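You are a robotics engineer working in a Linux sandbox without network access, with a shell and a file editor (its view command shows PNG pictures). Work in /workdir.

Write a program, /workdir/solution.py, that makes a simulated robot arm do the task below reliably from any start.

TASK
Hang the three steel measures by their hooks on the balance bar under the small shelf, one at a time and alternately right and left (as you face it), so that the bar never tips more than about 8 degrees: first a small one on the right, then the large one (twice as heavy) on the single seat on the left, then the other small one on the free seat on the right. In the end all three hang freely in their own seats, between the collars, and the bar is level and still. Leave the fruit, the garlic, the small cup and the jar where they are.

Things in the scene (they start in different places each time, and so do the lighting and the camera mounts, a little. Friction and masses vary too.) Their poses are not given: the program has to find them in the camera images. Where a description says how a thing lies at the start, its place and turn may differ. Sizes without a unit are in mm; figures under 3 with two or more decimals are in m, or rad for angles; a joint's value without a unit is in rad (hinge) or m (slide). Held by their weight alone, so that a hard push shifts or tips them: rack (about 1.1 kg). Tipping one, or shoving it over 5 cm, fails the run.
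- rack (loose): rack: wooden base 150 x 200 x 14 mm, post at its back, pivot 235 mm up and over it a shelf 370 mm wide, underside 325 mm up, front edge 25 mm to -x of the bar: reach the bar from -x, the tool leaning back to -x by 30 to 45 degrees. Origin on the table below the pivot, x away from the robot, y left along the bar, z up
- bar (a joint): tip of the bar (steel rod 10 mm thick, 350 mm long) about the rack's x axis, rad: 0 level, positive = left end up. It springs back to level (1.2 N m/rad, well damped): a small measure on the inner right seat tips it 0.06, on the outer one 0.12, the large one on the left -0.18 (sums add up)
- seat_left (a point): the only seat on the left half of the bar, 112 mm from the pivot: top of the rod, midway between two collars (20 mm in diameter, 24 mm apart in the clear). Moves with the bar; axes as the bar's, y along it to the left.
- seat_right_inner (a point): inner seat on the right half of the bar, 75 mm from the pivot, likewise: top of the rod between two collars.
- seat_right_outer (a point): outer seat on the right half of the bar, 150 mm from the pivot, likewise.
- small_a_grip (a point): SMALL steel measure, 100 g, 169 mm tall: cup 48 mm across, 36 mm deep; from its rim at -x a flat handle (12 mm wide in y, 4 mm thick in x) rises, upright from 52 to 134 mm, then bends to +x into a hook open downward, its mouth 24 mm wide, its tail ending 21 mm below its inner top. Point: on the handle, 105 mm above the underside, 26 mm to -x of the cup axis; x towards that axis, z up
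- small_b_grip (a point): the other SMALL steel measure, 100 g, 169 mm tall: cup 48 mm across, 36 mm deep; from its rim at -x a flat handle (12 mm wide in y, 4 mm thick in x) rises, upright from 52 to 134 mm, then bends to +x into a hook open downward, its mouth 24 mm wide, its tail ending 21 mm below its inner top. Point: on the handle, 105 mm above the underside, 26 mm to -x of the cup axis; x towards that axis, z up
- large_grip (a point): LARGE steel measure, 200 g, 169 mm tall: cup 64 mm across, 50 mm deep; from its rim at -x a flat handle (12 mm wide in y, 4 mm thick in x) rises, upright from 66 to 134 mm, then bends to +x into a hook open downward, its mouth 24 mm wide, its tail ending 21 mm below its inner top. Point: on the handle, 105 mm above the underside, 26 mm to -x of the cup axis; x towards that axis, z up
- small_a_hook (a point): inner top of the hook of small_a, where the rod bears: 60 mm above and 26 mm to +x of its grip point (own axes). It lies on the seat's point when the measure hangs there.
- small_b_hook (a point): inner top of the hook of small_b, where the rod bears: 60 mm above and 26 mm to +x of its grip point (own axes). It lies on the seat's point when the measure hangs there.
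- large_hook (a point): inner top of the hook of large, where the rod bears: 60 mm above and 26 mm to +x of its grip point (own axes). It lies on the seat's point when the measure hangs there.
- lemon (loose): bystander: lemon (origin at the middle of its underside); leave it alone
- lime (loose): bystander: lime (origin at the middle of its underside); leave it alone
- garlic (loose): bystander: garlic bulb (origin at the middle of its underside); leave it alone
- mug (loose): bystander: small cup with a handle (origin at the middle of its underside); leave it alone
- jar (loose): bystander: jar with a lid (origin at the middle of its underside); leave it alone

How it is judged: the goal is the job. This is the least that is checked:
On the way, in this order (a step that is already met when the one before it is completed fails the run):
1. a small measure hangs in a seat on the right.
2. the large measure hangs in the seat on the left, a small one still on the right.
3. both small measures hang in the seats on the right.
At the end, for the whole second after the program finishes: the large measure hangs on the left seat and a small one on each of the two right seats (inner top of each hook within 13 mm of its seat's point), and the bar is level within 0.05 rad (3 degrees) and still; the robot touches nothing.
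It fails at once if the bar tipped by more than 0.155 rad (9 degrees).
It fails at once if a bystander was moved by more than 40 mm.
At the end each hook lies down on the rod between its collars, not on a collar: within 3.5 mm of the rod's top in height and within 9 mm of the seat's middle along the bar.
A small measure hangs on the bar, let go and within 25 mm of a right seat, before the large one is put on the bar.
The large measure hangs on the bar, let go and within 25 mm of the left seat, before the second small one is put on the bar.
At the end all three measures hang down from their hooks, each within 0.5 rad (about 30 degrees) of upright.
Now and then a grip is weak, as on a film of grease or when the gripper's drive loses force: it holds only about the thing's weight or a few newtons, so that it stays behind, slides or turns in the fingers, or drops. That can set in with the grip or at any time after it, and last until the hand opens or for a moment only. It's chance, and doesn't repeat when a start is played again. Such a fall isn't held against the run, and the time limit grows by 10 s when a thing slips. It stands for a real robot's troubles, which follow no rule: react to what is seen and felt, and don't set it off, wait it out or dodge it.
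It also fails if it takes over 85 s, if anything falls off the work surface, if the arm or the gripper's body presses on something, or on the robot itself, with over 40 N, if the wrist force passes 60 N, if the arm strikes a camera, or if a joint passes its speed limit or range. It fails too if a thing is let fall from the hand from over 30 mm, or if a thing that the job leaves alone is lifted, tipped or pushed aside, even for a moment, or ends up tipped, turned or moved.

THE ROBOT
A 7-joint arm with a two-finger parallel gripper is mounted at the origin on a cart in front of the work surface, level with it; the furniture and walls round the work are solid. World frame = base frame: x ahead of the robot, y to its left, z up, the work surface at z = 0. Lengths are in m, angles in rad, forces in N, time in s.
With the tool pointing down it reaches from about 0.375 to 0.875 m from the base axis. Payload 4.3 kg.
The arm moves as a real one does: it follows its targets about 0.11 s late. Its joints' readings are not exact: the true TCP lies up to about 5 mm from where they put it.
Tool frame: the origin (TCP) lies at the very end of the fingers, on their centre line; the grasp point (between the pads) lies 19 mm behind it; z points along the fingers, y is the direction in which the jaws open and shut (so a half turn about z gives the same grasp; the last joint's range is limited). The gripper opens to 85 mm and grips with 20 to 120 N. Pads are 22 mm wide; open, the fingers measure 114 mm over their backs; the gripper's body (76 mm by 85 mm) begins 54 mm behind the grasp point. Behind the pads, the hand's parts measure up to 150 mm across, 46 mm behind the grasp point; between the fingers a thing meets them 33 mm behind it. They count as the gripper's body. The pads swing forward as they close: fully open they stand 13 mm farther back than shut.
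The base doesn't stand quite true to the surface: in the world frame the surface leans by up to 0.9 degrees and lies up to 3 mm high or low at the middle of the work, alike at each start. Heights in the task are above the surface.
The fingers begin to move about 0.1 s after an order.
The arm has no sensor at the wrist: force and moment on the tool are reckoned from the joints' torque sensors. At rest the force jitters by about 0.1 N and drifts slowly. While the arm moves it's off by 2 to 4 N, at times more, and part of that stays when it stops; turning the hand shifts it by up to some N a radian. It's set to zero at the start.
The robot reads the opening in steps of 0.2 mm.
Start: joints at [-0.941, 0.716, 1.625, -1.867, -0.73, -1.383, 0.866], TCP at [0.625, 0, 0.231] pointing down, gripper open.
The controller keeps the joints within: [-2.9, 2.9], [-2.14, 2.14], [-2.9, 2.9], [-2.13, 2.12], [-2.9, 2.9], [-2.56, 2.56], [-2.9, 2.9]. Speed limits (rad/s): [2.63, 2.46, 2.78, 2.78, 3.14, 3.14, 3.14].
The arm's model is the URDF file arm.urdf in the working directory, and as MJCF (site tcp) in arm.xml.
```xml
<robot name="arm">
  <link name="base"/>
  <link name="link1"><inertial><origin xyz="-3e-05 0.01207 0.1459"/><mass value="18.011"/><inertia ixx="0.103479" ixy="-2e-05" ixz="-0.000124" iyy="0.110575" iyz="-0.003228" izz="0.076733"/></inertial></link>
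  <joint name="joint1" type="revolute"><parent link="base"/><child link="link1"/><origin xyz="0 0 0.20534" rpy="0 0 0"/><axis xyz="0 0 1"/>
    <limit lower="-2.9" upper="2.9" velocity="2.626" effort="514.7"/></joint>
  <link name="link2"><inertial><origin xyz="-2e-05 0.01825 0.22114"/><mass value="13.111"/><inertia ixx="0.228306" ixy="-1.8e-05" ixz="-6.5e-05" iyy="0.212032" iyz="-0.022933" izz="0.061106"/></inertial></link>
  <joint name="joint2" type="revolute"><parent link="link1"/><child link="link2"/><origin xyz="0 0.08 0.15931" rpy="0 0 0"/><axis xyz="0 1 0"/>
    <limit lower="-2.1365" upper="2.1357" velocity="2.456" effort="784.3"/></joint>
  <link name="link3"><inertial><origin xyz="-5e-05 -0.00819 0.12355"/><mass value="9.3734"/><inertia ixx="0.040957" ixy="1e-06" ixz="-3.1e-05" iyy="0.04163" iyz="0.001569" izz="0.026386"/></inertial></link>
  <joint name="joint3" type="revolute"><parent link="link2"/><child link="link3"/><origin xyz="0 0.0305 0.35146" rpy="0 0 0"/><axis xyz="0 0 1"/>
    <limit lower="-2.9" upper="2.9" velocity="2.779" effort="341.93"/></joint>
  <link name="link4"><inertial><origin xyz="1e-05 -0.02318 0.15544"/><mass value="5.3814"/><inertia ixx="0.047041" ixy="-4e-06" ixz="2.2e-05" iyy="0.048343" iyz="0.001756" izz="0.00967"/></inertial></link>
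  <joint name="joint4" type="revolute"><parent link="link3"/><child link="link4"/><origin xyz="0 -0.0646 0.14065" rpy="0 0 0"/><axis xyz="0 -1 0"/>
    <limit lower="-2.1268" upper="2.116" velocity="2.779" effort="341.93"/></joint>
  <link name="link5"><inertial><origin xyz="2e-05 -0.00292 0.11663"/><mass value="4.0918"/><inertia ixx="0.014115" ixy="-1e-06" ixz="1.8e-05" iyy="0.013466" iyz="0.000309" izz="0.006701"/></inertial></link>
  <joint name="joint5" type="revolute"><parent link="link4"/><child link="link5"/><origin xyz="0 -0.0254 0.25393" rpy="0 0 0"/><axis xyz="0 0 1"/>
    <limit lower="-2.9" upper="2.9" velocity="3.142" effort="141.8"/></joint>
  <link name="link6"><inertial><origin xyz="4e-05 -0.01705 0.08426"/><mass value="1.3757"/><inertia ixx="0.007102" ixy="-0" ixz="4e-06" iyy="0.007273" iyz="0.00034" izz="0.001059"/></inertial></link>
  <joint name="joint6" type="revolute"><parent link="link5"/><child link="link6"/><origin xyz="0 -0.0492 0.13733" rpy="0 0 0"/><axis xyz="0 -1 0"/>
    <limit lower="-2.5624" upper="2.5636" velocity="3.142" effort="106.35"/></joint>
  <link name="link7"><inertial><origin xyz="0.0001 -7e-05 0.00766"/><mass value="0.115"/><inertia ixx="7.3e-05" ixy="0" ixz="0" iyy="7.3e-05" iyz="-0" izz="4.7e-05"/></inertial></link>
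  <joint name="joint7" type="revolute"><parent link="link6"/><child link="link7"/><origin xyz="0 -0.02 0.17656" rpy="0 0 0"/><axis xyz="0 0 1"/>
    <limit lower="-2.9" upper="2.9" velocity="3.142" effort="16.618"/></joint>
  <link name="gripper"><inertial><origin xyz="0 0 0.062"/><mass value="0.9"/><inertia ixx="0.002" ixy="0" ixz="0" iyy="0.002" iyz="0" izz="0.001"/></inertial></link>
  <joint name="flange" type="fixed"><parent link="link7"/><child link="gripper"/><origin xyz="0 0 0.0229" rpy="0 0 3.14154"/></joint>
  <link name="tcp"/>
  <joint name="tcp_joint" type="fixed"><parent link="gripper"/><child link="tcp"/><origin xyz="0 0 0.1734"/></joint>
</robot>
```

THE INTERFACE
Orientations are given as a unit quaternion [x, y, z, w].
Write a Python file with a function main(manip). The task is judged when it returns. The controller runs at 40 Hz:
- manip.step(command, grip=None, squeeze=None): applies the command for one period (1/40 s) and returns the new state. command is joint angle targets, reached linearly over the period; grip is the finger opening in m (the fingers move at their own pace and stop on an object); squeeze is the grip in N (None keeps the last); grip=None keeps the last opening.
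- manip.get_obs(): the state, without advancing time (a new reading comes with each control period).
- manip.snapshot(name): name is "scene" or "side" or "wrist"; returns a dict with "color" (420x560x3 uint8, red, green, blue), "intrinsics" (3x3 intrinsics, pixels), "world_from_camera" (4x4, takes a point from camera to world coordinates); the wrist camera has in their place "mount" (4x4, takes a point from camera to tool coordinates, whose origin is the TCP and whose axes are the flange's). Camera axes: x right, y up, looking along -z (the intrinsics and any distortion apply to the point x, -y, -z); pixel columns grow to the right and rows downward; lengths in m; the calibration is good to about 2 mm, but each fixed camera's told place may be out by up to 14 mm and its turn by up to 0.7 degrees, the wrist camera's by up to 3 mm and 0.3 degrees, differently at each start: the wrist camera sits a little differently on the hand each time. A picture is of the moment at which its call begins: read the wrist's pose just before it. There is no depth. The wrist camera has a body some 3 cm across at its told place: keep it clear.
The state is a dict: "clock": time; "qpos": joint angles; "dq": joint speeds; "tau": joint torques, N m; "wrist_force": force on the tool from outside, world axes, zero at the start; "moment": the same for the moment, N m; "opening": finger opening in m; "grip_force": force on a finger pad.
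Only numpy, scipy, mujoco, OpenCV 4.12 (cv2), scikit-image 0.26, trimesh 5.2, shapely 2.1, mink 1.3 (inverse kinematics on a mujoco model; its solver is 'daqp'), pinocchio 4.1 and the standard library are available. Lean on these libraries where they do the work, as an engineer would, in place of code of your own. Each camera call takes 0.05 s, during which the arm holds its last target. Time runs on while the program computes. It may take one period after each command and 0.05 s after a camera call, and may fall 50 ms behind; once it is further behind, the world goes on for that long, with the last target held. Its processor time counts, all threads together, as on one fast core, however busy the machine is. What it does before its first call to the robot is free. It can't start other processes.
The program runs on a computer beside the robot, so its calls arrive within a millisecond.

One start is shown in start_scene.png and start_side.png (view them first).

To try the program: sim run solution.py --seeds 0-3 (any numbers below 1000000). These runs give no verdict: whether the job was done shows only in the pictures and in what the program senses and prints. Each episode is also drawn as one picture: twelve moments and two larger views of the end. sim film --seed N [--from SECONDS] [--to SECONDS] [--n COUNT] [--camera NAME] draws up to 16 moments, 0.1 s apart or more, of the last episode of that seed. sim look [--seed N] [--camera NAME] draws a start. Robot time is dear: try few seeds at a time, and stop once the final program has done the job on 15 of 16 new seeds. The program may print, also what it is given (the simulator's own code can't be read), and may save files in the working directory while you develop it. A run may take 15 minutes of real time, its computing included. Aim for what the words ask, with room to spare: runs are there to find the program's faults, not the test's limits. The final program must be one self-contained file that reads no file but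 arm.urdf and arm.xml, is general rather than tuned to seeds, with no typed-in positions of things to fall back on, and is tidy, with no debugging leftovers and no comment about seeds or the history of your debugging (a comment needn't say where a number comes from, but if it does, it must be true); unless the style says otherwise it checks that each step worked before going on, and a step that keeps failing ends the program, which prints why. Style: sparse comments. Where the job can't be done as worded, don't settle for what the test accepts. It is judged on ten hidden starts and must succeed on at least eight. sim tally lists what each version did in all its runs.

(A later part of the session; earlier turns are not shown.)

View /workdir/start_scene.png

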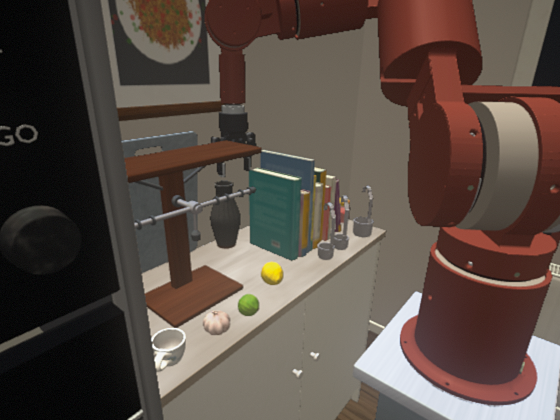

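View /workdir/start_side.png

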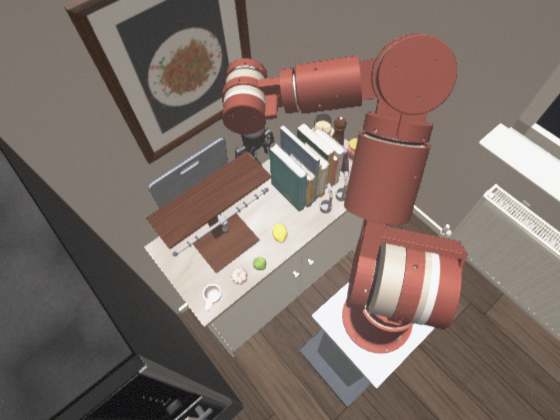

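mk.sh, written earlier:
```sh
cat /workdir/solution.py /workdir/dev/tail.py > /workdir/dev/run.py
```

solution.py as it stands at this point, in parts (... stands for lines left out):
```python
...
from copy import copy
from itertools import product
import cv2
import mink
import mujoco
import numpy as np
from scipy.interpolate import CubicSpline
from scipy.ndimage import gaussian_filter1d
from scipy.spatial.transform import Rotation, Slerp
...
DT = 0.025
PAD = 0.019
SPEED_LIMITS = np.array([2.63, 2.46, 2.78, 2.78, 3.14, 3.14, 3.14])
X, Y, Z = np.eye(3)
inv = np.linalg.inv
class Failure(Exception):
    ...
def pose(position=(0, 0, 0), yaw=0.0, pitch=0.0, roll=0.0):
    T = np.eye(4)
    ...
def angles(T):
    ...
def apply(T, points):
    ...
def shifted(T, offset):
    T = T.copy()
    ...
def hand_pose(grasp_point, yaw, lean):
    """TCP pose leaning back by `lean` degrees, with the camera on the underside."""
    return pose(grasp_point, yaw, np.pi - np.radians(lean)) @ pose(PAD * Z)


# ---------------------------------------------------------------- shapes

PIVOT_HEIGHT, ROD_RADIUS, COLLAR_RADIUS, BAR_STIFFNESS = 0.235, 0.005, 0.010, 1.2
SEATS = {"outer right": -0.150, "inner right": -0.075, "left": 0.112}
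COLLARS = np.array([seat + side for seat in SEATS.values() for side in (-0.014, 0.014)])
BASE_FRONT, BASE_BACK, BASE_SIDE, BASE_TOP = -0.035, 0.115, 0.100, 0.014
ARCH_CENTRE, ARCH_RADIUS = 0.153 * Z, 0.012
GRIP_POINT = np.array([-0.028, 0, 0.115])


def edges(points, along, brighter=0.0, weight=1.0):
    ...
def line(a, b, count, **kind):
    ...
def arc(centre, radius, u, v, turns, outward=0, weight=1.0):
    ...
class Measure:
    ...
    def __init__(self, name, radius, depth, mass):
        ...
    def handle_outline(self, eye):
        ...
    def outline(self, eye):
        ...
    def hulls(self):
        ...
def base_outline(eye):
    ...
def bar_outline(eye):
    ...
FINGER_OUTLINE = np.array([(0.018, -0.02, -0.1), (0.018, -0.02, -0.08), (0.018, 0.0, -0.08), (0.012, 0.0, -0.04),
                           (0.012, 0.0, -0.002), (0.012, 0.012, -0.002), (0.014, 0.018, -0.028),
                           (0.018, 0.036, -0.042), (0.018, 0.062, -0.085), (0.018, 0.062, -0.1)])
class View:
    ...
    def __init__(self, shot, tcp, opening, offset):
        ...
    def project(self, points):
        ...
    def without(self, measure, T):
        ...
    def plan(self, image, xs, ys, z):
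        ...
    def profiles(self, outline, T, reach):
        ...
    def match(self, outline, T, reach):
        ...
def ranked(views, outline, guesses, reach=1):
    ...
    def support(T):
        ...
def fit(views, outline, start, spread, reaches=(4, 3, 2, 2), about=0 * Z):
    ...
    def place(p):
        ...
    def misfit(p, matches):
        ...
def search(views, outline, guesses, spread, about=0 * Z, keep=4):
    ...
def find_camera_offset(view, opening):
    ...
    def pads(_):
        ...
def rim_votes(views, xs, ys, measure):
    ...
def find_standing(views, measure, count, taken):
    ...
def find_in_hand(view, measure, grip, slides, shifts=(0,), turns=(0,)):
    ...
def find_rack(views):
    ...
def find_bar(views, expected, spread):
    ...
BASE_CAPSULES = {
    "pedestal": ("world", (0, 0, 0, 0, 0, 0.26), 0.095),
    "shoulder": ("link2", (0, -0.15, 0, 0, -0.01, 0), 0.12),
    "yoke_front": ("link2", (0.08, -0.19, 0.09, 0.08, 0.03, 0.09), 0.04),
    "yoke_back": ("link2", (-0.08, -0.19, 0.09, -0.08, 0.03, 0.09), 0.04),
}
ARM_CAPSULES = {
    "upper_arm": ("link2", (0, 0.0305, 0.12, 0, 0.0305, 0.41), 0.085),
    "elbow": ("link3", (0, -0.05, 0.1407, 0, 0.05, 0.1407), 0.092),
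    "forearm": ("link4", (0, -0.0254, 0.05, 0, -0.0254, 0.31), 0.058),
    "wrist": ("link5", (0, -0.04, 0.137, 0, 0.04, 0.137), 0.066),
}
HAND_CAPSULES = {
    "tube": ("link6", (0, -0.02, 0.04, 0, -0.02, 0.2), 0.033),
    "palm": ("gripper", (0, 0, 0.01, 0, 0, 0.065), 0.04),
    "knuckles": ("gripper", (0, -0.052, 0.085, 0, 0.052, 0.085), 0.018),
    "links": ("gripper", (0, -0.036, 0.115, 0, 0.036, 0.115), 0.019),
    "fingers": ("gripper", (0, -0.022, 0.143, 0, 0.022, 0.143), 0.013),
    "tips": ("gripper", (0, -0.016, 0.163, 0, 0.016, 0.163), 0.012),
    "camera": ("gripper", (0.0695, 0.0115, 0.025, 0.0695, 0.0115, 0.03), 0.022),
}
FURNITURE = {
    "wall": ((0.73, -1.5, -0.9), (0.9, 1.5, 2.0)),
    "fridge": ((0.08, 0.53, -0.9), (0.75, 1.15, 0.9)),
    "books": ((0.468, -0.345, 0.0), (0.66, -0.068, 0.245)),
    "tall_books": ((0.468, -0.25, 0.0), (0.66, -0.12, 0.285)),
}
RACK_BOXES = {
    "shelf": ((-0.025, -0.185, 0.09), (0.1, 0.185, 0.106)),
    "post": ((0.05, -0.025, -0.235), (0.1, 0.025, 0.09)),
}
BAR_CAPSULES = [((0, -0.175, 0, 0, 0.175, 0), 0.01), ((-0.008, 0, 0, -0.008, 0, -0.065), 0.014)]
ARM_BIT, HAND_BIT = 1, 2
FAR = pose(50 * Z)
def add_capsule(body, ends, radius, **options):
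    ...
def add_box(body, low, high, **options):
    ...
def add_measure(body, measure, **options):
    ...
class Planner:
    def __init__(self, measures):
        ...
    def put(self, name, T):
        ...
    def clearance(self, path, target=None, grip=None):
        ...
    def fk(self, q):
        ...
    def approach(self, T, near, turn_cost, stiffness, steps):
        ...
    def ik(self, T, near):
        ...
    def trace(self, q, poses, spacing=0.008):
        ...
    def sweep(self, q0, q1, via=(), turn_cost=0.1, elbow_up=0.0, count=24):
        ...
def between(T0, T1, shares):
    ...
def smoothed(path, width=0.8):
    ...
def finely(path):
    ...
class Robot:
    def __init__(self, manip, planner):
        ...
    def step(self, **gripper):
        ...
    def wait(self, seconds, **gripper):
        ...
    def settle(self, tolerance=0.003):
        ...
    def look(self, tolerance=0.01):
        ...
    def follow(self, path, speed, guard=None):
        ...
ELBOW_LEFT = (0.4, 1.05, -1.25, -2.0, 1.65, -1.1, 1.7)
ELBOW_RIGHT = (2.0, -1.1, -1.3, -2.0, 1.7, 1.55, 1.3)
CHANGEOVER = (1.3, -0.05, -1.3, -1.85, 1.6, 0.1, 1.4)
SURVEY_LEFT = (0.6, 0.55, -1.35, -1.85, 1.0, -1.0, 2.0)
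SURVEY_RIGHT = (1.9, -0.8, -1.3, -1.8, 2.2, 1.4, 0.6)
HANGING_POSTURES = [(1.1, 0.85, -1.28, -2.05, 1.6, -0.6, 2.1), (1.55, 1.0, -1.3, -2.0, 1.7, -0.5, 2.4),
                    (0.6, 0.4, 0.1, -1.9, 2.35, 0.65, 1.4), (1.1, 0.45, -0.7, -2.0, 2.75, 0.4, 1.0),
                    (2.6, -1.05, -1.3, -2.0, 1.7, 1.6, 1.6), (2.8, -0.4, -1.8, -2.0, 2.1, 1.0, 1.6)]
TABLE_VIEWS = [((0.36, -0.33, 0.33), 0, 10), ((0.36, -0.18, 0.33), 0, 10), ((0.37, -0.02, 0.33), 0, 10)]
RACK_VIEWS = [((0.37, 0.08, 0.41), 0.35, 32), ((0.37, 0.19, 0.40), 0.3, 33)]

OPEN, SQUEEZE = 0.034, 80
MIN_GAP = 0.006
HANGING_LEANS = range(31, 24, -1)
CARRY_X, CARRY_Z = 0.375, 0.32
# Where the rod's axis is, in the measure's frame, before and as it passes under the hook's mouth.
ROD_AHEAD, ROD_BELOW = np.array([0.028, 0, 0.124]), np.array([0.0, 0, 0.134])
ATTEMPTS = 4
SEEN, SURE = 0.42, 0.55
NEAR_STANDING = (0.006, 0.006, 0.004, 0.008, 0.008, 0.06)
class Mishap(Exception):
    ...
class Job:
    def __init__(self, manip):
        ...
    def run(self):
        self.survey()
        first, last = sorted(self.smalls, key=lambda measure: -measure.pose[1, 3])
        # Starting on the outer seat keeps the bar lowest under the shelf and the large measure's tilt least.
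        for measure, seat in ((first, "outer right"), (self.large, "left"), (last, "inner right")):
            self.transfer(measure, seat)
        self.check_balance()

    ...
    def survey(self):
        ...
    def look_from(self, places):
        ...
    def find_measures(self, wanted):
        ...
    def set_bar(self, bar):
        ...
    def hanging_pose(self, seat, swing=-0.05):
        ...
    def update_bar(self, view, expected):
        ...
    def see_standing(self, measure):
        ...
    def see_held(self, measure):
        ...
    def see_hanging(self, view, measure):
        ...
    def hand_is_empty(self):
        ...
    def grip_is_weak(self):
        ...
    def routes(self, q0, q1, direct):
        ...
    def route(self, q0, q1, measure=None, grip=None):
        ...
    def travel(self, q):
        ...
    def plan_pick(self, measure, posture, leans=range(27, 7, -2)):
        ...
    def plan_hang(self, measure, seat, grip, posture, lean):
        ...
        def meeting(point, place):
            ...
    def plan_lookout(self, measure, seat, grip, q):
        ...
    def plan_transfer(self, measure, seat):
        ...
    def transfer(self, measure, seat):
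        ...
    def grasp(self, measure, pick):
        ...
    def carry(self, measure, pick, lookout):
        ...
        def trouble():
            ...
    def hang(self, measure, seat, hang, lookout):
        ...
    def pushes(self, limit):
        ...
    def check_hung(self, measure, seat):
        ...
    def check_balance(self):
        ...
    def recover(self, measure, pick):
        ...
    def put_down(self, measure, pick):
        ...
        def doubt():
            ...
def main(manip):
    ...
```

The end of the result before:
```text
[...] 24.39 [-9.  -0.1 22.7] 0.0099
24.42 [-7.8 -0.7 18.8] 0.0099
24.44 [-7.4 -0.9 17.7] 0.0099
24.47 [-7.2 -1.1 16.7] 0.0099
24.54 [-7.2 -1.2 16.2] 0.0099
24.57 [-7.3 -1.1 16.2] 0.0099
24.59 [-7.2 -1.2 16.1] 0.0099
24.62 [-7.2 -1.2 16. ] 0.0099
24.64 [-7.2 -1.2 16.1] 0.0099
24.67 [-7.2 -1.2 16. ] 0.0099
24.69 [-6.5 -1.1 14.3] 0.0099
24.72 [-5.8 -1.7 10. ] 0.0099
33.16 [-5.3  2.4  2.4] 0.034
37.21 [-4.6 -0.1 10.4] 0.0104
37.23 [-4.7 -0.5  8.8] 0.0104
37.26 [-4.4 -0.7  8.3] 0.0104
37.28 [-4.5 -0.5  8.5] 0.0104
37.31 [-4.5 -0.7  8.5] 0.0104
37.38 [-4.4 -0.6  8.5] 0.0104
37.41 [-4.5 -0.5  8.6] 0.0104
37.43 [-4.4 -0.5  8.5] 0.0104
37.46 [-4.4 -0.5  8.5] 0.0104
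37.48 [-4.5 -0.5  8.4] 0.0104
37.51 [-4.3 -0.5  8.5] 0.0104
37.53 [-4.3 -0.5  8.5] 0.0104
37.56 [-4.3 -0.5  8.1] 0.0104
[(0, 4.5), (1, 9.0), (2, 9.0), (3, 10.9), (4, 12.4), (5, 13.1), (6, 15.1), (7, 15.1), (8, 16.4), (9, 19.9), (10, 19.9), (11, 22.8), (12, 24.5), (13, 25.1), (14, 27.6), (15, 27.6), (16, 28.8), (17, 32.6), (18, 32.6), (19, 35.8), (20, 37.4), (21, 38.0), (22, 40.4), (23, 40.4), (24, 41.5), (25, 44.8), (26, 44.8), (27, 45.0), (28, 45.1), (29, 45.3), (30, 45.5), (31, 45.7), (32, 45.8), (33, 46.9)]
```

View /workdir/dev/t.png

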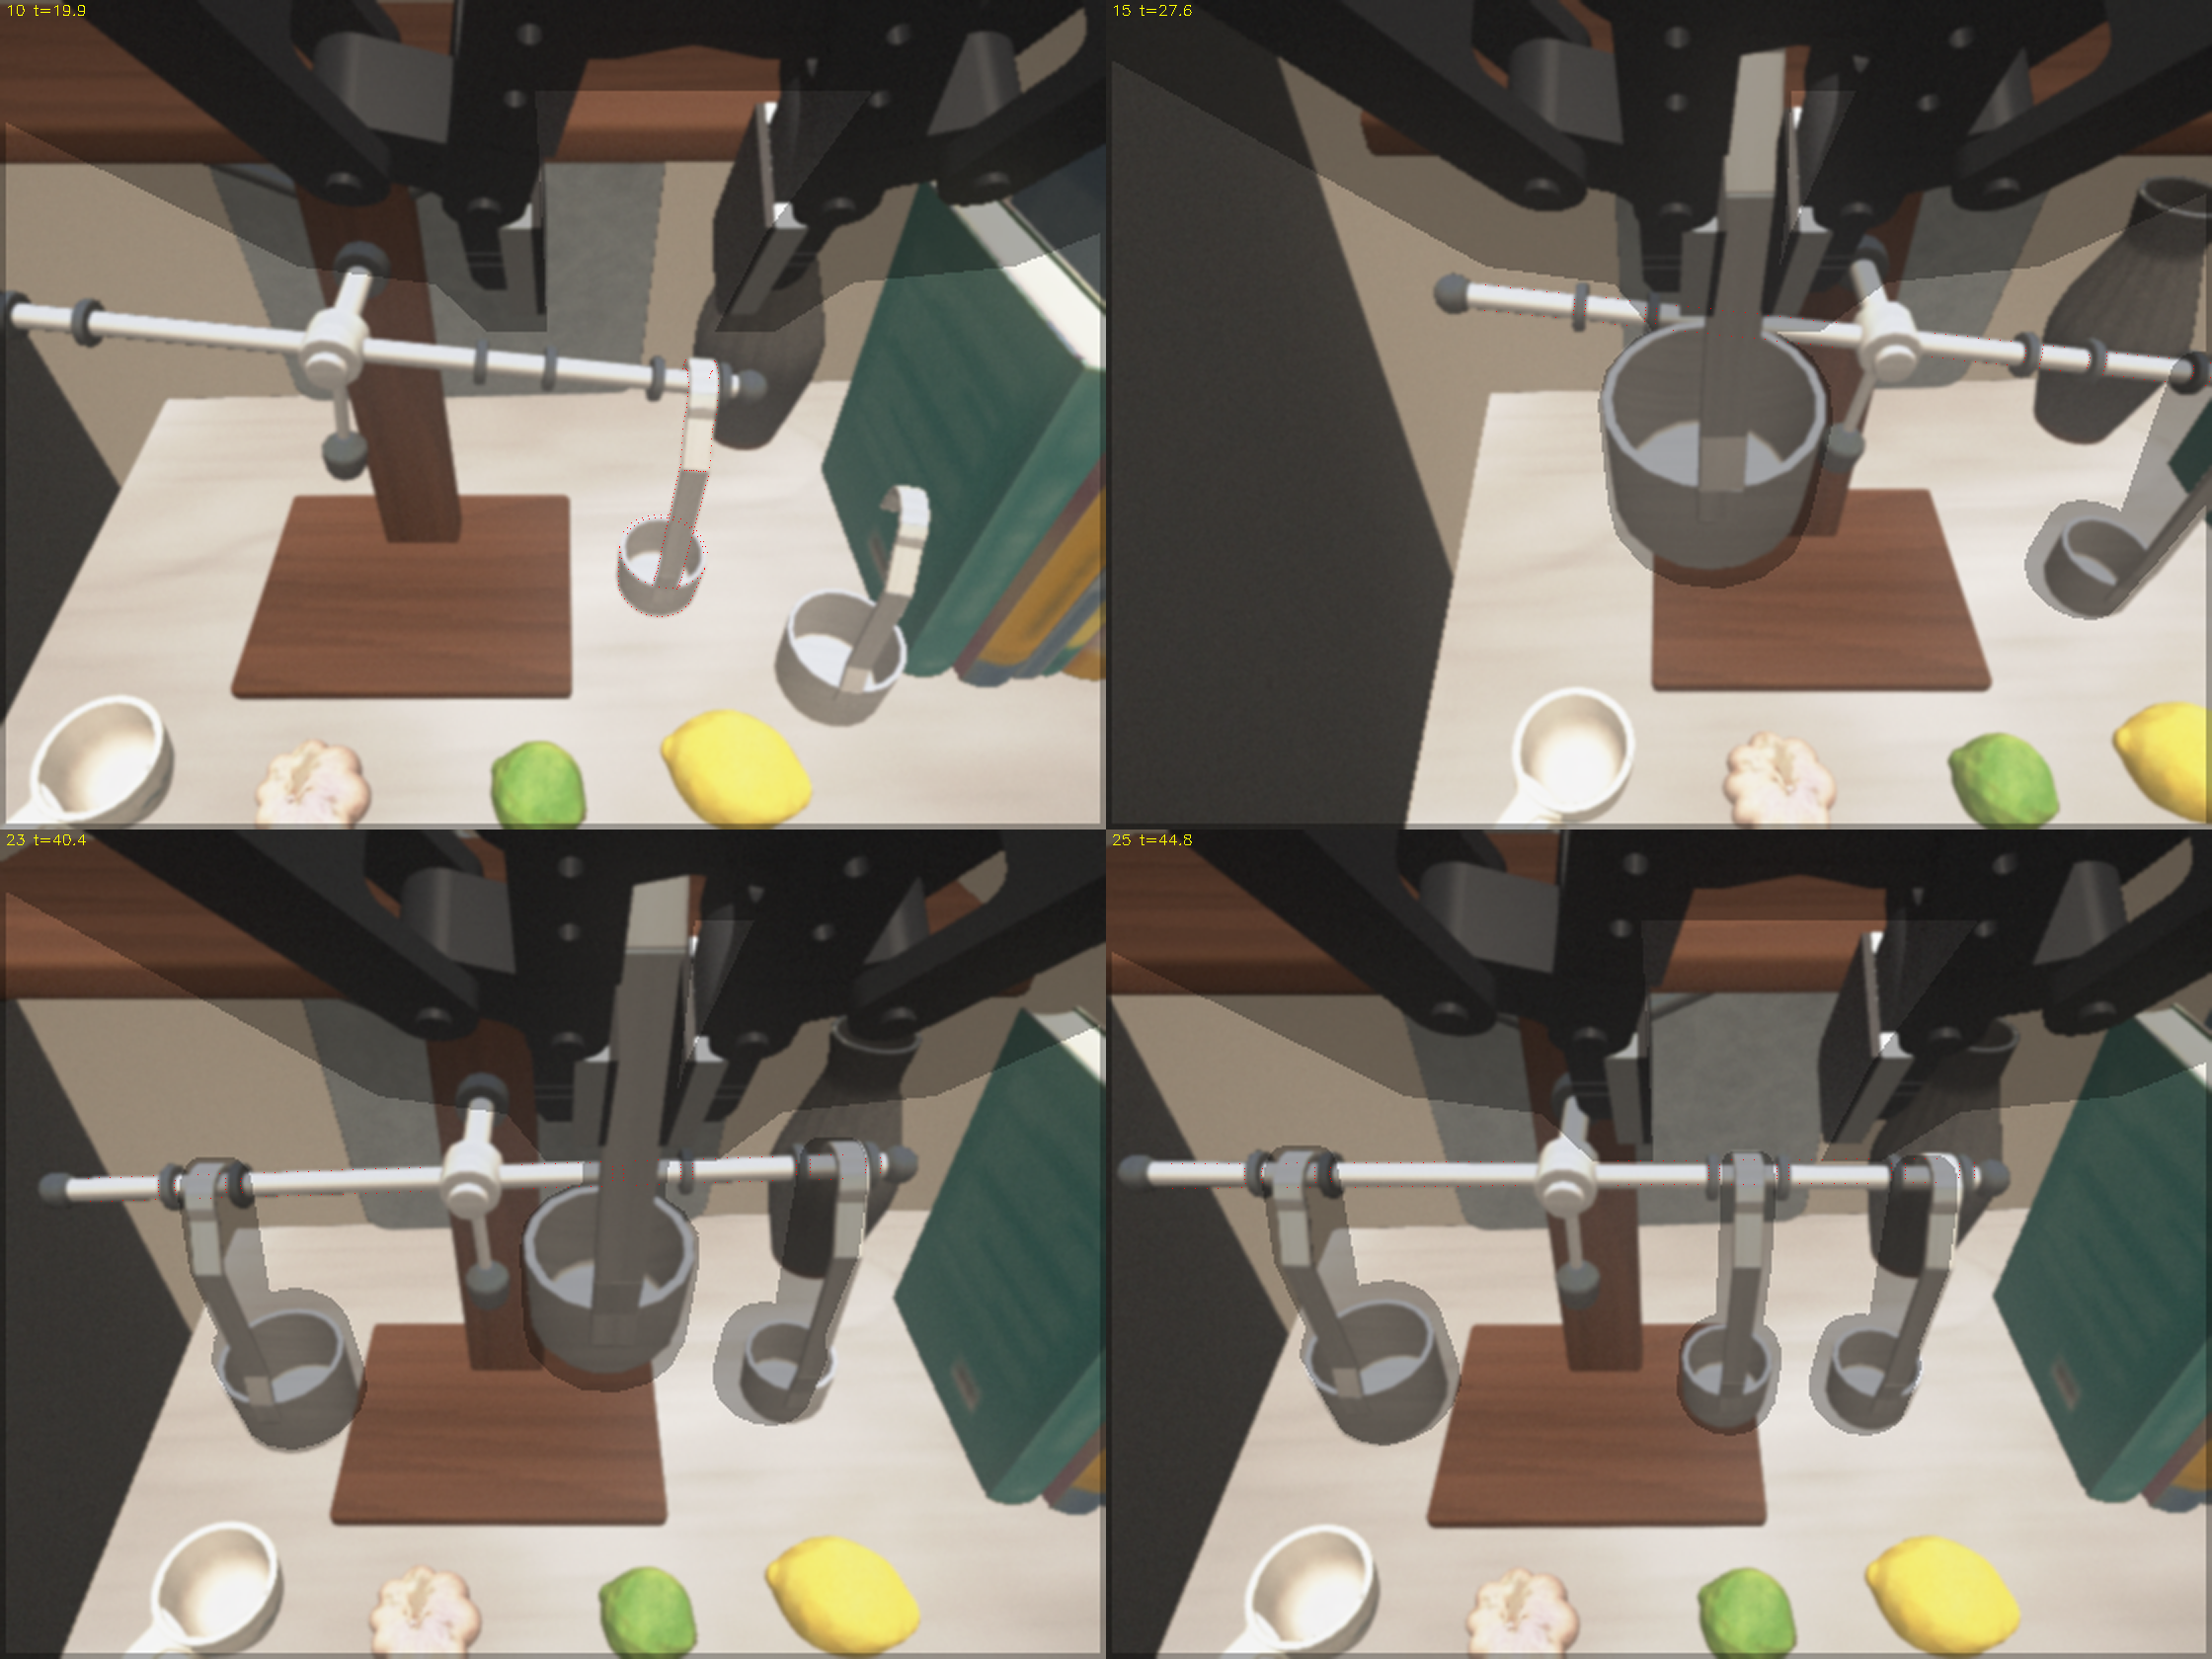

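```bash
cd /workdir; sed -i 's/sag = 0.7 \*/sag = 0.85 */; s/OPEN, SQUEEZE = 0.034, 80/OPEN, SQUEEZE = 0.034, 70/' solution.py; sh dev/mk.sh; cat > dev/planrand.py <<'E'
import sys;from run import *
import run
L=[]
run.log=lambda *a:L.append(a)
class Fake:
    def get_obs(self):return dict(qpos=np.array([-0.941, 0.716, 1.625, -1.867, -0.73, -1.383, 0.866]),clock=0)
    def snapshot(self,n):return dict(world_from_camera=pose(np.array([-.076,.64,.51])+rng.uniform(-.035,.035,3)))
from collections import Counter
C=Counter();tm=[]
for seed in range(int(sys.argv[1]),int(sys.argv[2])):
    rng=np.random.default_rng(seed);U=rng.uniform
    r=(U(.495,.545),U(.195,.32),U(-.2,.2))
    while 1:
        ms=[(U(.45,.53),U(-.03,.015)) if U()<.55 else (U(.405,.43),U(-.2,-.11)),(U(.4,.425),U(-.3,-.2)),(U(.4,.43),U(-.41,-.32))]
        if min(ms[0][1]-ms[1][1],ms[1][1]-ms[2][1])>.08 and r[1]-ms[0][1]>.235:break
    ms=[(*m,U(-.65,.1) if m[1]>-.05 else U(-1,-.1)) for m in ms];k=rng.choice([0,0,1,2,2]);ms=[ms.pop(k)]+ms
    J=Job(Fake());P=J.planner;q=None
    for v in TABLE_VIEWS+RACK_VIEWS:
        q1=P.ik(hand_pose(*v),SURVEY_LEFT)
        if q1 is None or (q is not None and J.route(q,q1) is None):print(seed,'survey',v);continue
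        q=q1
    for m,(x,y,a) in zip(J.measures,ms):m.pose=pose((x,y,.005),a)
    J.set_bar(pose((r[0],r[1],.242),r[2],0,.015))
    for m,s in((J.smalls[0],'outer right'),(J.large,'left'),(J.smalls[1],'inner right')):
        t=time.process_time()
        try:
            pick,hang,look=J.plan_transfer(m,s);tm.append(time.process_time()-t)
            C[s,hang['lean']]+=1;C['pick',pick['lean']]+=1
            if J.route(q,pick['down'][0]) is None:print(seed,'transit',s,L[-1])
            for nm,p,g in(('in',P.sweep(look,hang['onto'][0],count=10),pick['grip']),('out',P.sweep(hang['away'][-1],look,count=8),None)):
                c=P.clearance(finely(p),m,g)
                if c<.003 or np.abs(np.diff(p,axis=0)).max()>.25:print(seed,nm,s,c,P.why,np.abs(np.diff(p,axis=0)).max())
            q=look
        except Failure as e:print(seed,e,np.round(r,3),desc(m.pose)[[0,1,3]],P.why,[P.why if J.plan_pick(m,x) is None else 'ok' for x in(ELBOW_LEFT,ELBOW_RIGHT)],round(time.process_time()-t,1))
        m.seat=s;J.set_bar(J.bar@pose(roll=-m.weight*SEATS[s]/1.2))
print(sorted(C.items()),np.percentile(tm,[50,90,100]))
E
for i in 0 1 2 3; do python dev/planrand.py $((i*50)) $((i*50+50)) > dev/pr$i.txt 2>&1 & done; wait; cat dev/pr?.txt
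```

```text
2 the arm can't take the small measure 1 to the outer right seat [0.508 0.232 0.126] [ 0.5239 -0.0088  0.0133] (0.0103, ['fingers', 'bar']) [(-0.0114, ['knuckles', 'books']), (-0.0114, ['knuckles', 'books'])] 1.1
5 the arm can't take the small measure 1 to the outer right seat [0.535 0.296 0.006] [ 0.5041 -0.0273 -0.1406] (0.0103, ['fingers', 'bar']) [(0.0166, ['tips', 'books']), (0.0166, ['tips', 'books'])] 1.1
6 the arm can't take the small measure 1 to the outer right seat [ 0.522  0.238 -0.052] [ 0.529  -0.0015 -0.6112] (0.0103, ['fingers', 'bar']) [(-0.0222, ['knuckles', 'bar']), (-0.0221, ['knuckles', 'bar'])] 1.0
10 the arm can't take the small measure 1 to the outer right seat [0.543 0.221 0.131] [ 0.491  -0.0239 -0.031 ] (0.0103, ['fingers', 'bar']) [(0.0172, ['tips', 'books']), (0.0172, ['tips', 'books'])] 1.4
12 the arm can't take the small measure 1 to the outer right seat [ 0.508  0.313 -0.124] [ 0.4933 -0.0252  0.0456] (0.0103, ['fingers', 'bar']) [(0.0136, ['tips', 'books']), (0.0136, ['tips', 'books'])] 0.9
26 the arm can't take the small measure 2 to the inner right seat [ 0.52   0.224 -0.173] [ 0.4159 -0.2831 -0.6922] (0.0075, ['palm', 'rack']) ['ok', 'ok'] 0.9
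27 the arm can't take the small measure 1 to the outer right seat [ 0.53   0.234 -0.152] [ 0.5132 -0.0097 -0.0722] (0.0103, ['fingers', 'bar']) [(0.0058, ['links', 'books']), (0.0058, ['links', 'books'])] 1.3
30 the arm can't take the small measure 2 to the inner right seat [ 0.507  0.249 -0.163] [ 0.4098 -0.2521 -0.5438] (0.0097, ['held large measure', 'rack']) ['ok', 'ok'] 0.3
32 the arm can't take the large measure to the left seat [ 0.503  0.267 -0.049] [ 0.5049  0.0138 -0.4122] (0.0022, ['palm', 'rack']) [(-0.0107, ['knuckles', 'bar']), (-0.0108, ['knuckles', 'bar'])] 0.9
34 the arm can't take the small measure 1 to the outer right seat [ 0.495  0.304 -0.103] [ 0.422 -0.21  -0.39 ] (0.0103, ['fingers', 'bar']) [(0.0022, ['links', 'large measure']), (0.0022, ['links', 'large measure'])] 0.8
38 the arm can't take the large measure to the left seat [0.519 0.226 0.088] [ 0.4275 -0.3366 -0.5175] (0.0022, ['palm', 'rack']) ['ok', 'ok'] 1.9
41 the arm can't take the small measure 1 to the outer right seat [ 0.543  0.291 -0.15 ] [ 0.4069 -0.2416 -0.6864] (0.0105, ['fingers', 'bar']) ['ok', 'ok'] 1.2
41 the arm can't take the large measure to the left seat [ 0.543  0.291 -0.15 ] [ 0.5112 -0.0229  0.045 ] (0.0022, ['palm', 'rack']) [(0.0159, ['tips', 'books']), (0.0159, ['tips', 'books'])] 0.8
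47 the arm can't take the small measure 1 to the outer right seat [ 0.532  0.289 -0.014] [ 0.5273 -0.0156 -0.0872] (0.0103, ['fingers', 'bar']) [(0.0005, ['links', 'books']), (0.0005, ['links', 'books'])] 1.4
49 the arm can't take the small measure 1 to the outer right seat [ 0.513  0.269 -0.043] [ 0.5132 -0.0282 -0.0204] (0.0103, ['fingers', 'bar']) [(0.0123, ['tips', 'books']), (0.0123, ['tips', 'books'])] 1.3
[(('inner right', 26), 1), (('inner right', 29), 1), (('inner right', 31), 46), (('left', 31), 47), (('outer right', 26), 1), (('outer right', 27), 1), (('outer right', 28), 1), (('outer right', 30), 1), (('outer right', 31), 36), (('pick', 11), 1), (('pick', 17), 6), (('pick', 19), 7), (('pick', 21), 7), (('pick', 23), 18), (('pick', 25), 14), (('pick', 27), 82)] [0.1122 0.1752 1.7464]
51 the arm can't take the small measure 1 to the outer right seat [ 0.542  0.233 -0.098] [ 0.5129 -0.0202  0.0319] (0.0103, ['fingers', 'bar']) [(-0.0235, ['knuckles', 'books']), (-0.0235, ['knuckles', 'books'])] 1.0
52 the arm can't take the large measure to the left seat [0.526 0.267 0.008] [ 0.5112 -0.0267 -0.2415] (0.0022, ['palm', 'rack']) [(0.014, ['fingers', 'books']), (0.014, ['fingers', 'books'])] 0.8
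54 the arm can't take the large measure to the left seat [ 0.506  0.26  -0.168] [ 0.5069 -0.0235  0.0581] (0.0022, ['palm', 'rack']) [(0.0149, ['tips', 'books']), (0.0149, ['tips', 'books'])] 0.7
59 the arm can't take the small measure 1 to the outer right seat [ 0.524  0.298 -0.153] [ 0.4001 -0.2027 -0.3642] (0.005, ['palm', 'rack']) ['ok', 'ok'] 1.0
63 the arm can't take the small measure 1 to the outer right seat [ 0.523  0.319 -0.121] [ 0.489  -0.0218 -0.5916] (0.0051, ['links', 'bar']) ['ok', 'ok'] 1.1
64 the arm can't take the large measure to the left seat [ 0.542  0.26  -0.174] [ 0.5187 -0.0262 -0.3364] (0.0022, ['palm', 'rack']) [(0.0178, ['fingers', 'books']), (0.0179, ['fingers', 'books'])] 0.9
65 the arm can't take the small measure 1 to the outer right seat [ 0.497  0.26  -0.05 ] [ 0.5253 -0.0032 -0.4136] (0.0103, ['fingers', 'bar']) [(-0.0003, ['knuckles', 'bar']), (-0.0003, ['knuckles', 'bar'])] 1.4
73 the arm can't take the large measure to the left seat [ 0.52   0.233 -0.093] [ 0.5145 -0.0248 -0.1426] (0.0022, ['palm', 'rack']) [(0.0108, ['knuckles', 'bar']), (0.0108, ['knuckles', 'bar'])] 0.9
74 the arm can't take the small measure 1 to the outer right seat [0.54  0.26  0.071] [ 0.527  -0.0022  0.0261] (0.0103, ['fingers', 'bar']) [(-0.0054, ['knuckles', 'books']), (-0.0054, ['knuckles', 'books'])] 1.2
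75 the arm can't take the large measure to the left seat [0.506 0.214 0.066] [ 0.5158 -0.029  -0.0175] (0.0022, ['palm', 'rack']) [(0.0181, ['knuckles', 'small measure 1']), (0.0181, ['knuckles', 'small measure 1'])] 0.8
85 the arm can't take the large measure to the left seat [ 0.497  0.254 -0.015] [ 0.5204  0.0057 -0.543 ] (0.0022, ['palm', 'rack']) [(0.0022, ['palm', 'rack']), (-0.009, ['knuckles', 'bar'])] 0.8
93 the arm can't take the large measure to the left seat [ 0.544  0.263 -0.016] [ 0.5031 -0.0274  0.0831] (0.0022, ['palm', 'rack']) [(0.0104, ['tips', 'books']), (0.0104, ['tips', 'books'])] 0.9
[(('inner right', 30), 1), (('inner right', 31), 49), (('left', 31), 43), (('outer right', 26), 1), (('outer right', 31), 44), (('pick', 11), 1), (('pick', 13), 1), (('pick', 17), 4), (('pick', 19), 9), (('pick', 21), 8), (('pick', 23), 14), (('pick', 25), 21), (('pick', 27), 80)] [0.1077 0.1512 1.5566]
100 the arm can't take the large measure to the left seat [ 0.537  0.27  -0.084] [ 0.5279 -0.0032  0.0861] (0.0022, ['palm', 'rack']) [(-0.0089, ['knuckles', 'books']), (-0.0089, ['knuckles', 'books'])] 0.8
103 the arm can't take the small measure 1 to the outer right seat [ 0.511  0.223 -0.127] [ 0.5291 -0.0293 -0.4801] (0.0103, ['fingers', 'bar']) [(0.0079, ['palm', 'bar']), (0.0079, ['palm', 'bar'])] 1.4
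111 the arm can't take the small measure 1 to the outer right seat [0.503 0.216 0.002] [ 0.5072 -0.0264 -0.1933] (0.0103, ['fingers', 'bar']) [(0.0186, ['knuckles', 'bar']), (0.0186, ['knuckles', 'bar'])] 1.4
120 the arm can't take the large measure to the left seat [ 0.538  0.202 -0.1  ] [ 0.4294 -0.352  -0.6888] (0.0022, ['palm', 'rack']) ['ok', 'ok'] 1.1
132 the arm can't take the large measure to the left seat [0.502 0.296 0.098] [ 0.5261 -0.0297 -0.059 ] (0.0022, ['palm', 'rack']) [(0.0119, ['tips', 'books']), (0.0119, ['tips', 'books'])] 0.9
139 the arm can't take the large measure to the left seat [ 0.516  0.267 -0.143] [ 0.5214  0.0045 -0.4015] (0.0022, ['palm', 'rack']) [(0.0015, ['knuckles', 'bar']), (0.0015, ['knuckles', 'bar'])] 0.8
141 the arm can't take the small measure 1 to the outer right seat [ 0.532  0.32  -0.199] [ 0.5288 -0.0169 -0.0116] (0.0103, ['fingers', 'bar']) [(0.0164, ['fingers', 'books']), (0.0164, ['fingers', 'books'])] 1.0
145 the arm can't take the small measure 1 to the outer right seat [0.525 0.229 0.148] [ 0.5038 -0.0234 -0.0137] (0.0103, ['fingers', 'bar']) [(0.017, ['tips', 'books']), (0.017, ['tips', 'books'])] 1.4
146 the arm can't take the small measure 1 to the outer right seat [ 0.535  0.242 -0.03 ] [ 0.5224 -0.0229  0.0537] (0.0103, ['fingers', 'bar']) [(-0.0271, ['knuckles', 'books']), (-0.0271, ['knuckles', 'books'])] 1.1
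149 the arm can't take the small measure 2 to the inner right seat [ 0.499  0.228 -0.111] [ 0.4138 -0.3883 -0.3801] (0.0075, ['palm', 'rack']) ['ok', 'ok'] 1.2
[(('inner right', 31), 49), (('left', 26), 1), (('left', 31), 45), (('outer right', 30), 2), (('outer right', 31), 43), (('pick', 15), 3), (('pick', 17), 3), (('pick', 19), 7), (('pick', 21), 11), (('pick', 23), 14), (('pick', 25), 28), (('pick', 27), 74)] [0.1187 0.1548 0.4348]
154 the arm can't take the large measure to the left seat [ 0.524  0.277 -0.118] [ 0.5226 -0.0264 -0.3463] (0.0022, ['palm', 'rack']) [(0.0179, ['fingers', 'books']), (0.018, ['fingers', 'books'])] 0.7
156 the arm can't take the small measure 1 to the outer right seat [ 0.502  0.196 -0.161] [ 0.4218 -0.2733 -0.8618] (0.0103, ['fingers', 'bar']) [(0.0183, ['fingers', 'large measure']), (0.0183, ['fingers', 'large measure'])] 1.2
161 the arm can't take the large measure to the left seat [ 0.518  0.285 -0.105] [ 0.497  -0.0222  0.0664] (0.0022, ['palm', 'rack']) [(0.016, ['tips', 'books']), (0.0161, ['tips', 'books'])] 0.8
164 the arm can't take the small measure 1 to the outer right seat [ 0.499  0.239 -0.053] [ 0.5192 -0.03    0.0661] (0.0103, ['fingers', 'bar']) [(0.0083, ['tips', 'books']), (0.0083, ['tips', 'books'])] 1.4
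167 the arm can't take the small measure 1 to the outer right seat [0.501 0.276 0.03 ] [ 0.5137 -0.013  -0.1187] (0.0103, ['fingers', 'bar']) [(0.0043, ['links', 'books']), (0.0043, ['links', 'books'])] 1.5
176 the arm can't take the small measure 1 to the outer right seat [0.54  0.214 0.173] [ 0.4925 -0.0268 -0.0572] (0.0103, ['fingers', 'bar']) [(0.0149, ['tips', 'books']), (0.0149, ['tips', 'books'])] 1.3
178 the arm can't take the small measure 1 to the outer right seat [ 0.533  0.201 -0.199] [ 0.4235 -0.2592 -0.687 ] (0.0103, ['fingers', 'bar']) [(0.017, ['fingers', 'large measure']), (0.017, ['fingers', 'large measure'])] 1.4
183 the arm can't take the small measure 1 to the outer right seat [0.543 0.308 0.075] [0.5117 0.0036 0.0407] (0.0103, ['fingers', 'bar']) [(-0.0002, ['knuckles', 'books']), (-0.0002, ['knuckles', 'books'])] 1.4
184 the arm can't take the large measure to the left seat [0.496 0.268 0.152] [ 0.407  -0.3462 -0.9916] (0.0022, ['palm', 'rack']) [(0.0188, ['fingers', 'small measure 2']), (0.0188, ['fingers', 'small measure 2'])] 1.2
186 the arm can't take the large measure to the left seat [0.522 0.274 0.149] [ 0.4141 -0.3308 -0.7478] (0.0022, ['palm', 'rack']) [(0.0158, ['fingers', 'small measure 2']), (0.0158, ['fingers', 'small measure 2'])] 1.1
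188 the arm can't take the large measure to the left seat [0.5   0.285 0.135] [ 0.4194 -0.3565 -0.4348] (0.0022, ['palm', 'rack']) ['ok', 'ok'] 1.1
192 the arm can't take the small measure 1 to the outer right seat [ 0.528  0.271 -0.196] [ 0.5271 -0.0007 -0.078 ] (0.0103, ['fingers', 'bar']) [(0.015, ['links', 'books']), (0.015, ['links', 'books'])] 1.1
199 the arm can't take the large measure to the left seat [ 0.529  0.271 -0.17 ] [ 0.4106 -0.3829 -0.8524] (0.0022, ['palm', 'rack']) ['ok', 'ok'] 1.4
[(('inner right', 28), 1), (('inner right', 31), 49), (('left', 31), 44), (('outer right', 27), 1), (('outer right', 31), 42), (('pick', 17), 3), (('pick', 19), 5), (('pick', 21), 10), (('pick', 23), 14), (('pick', 25), 18), (('pick', 27), 87)] [0.1165 0.1524 0.7391]
```

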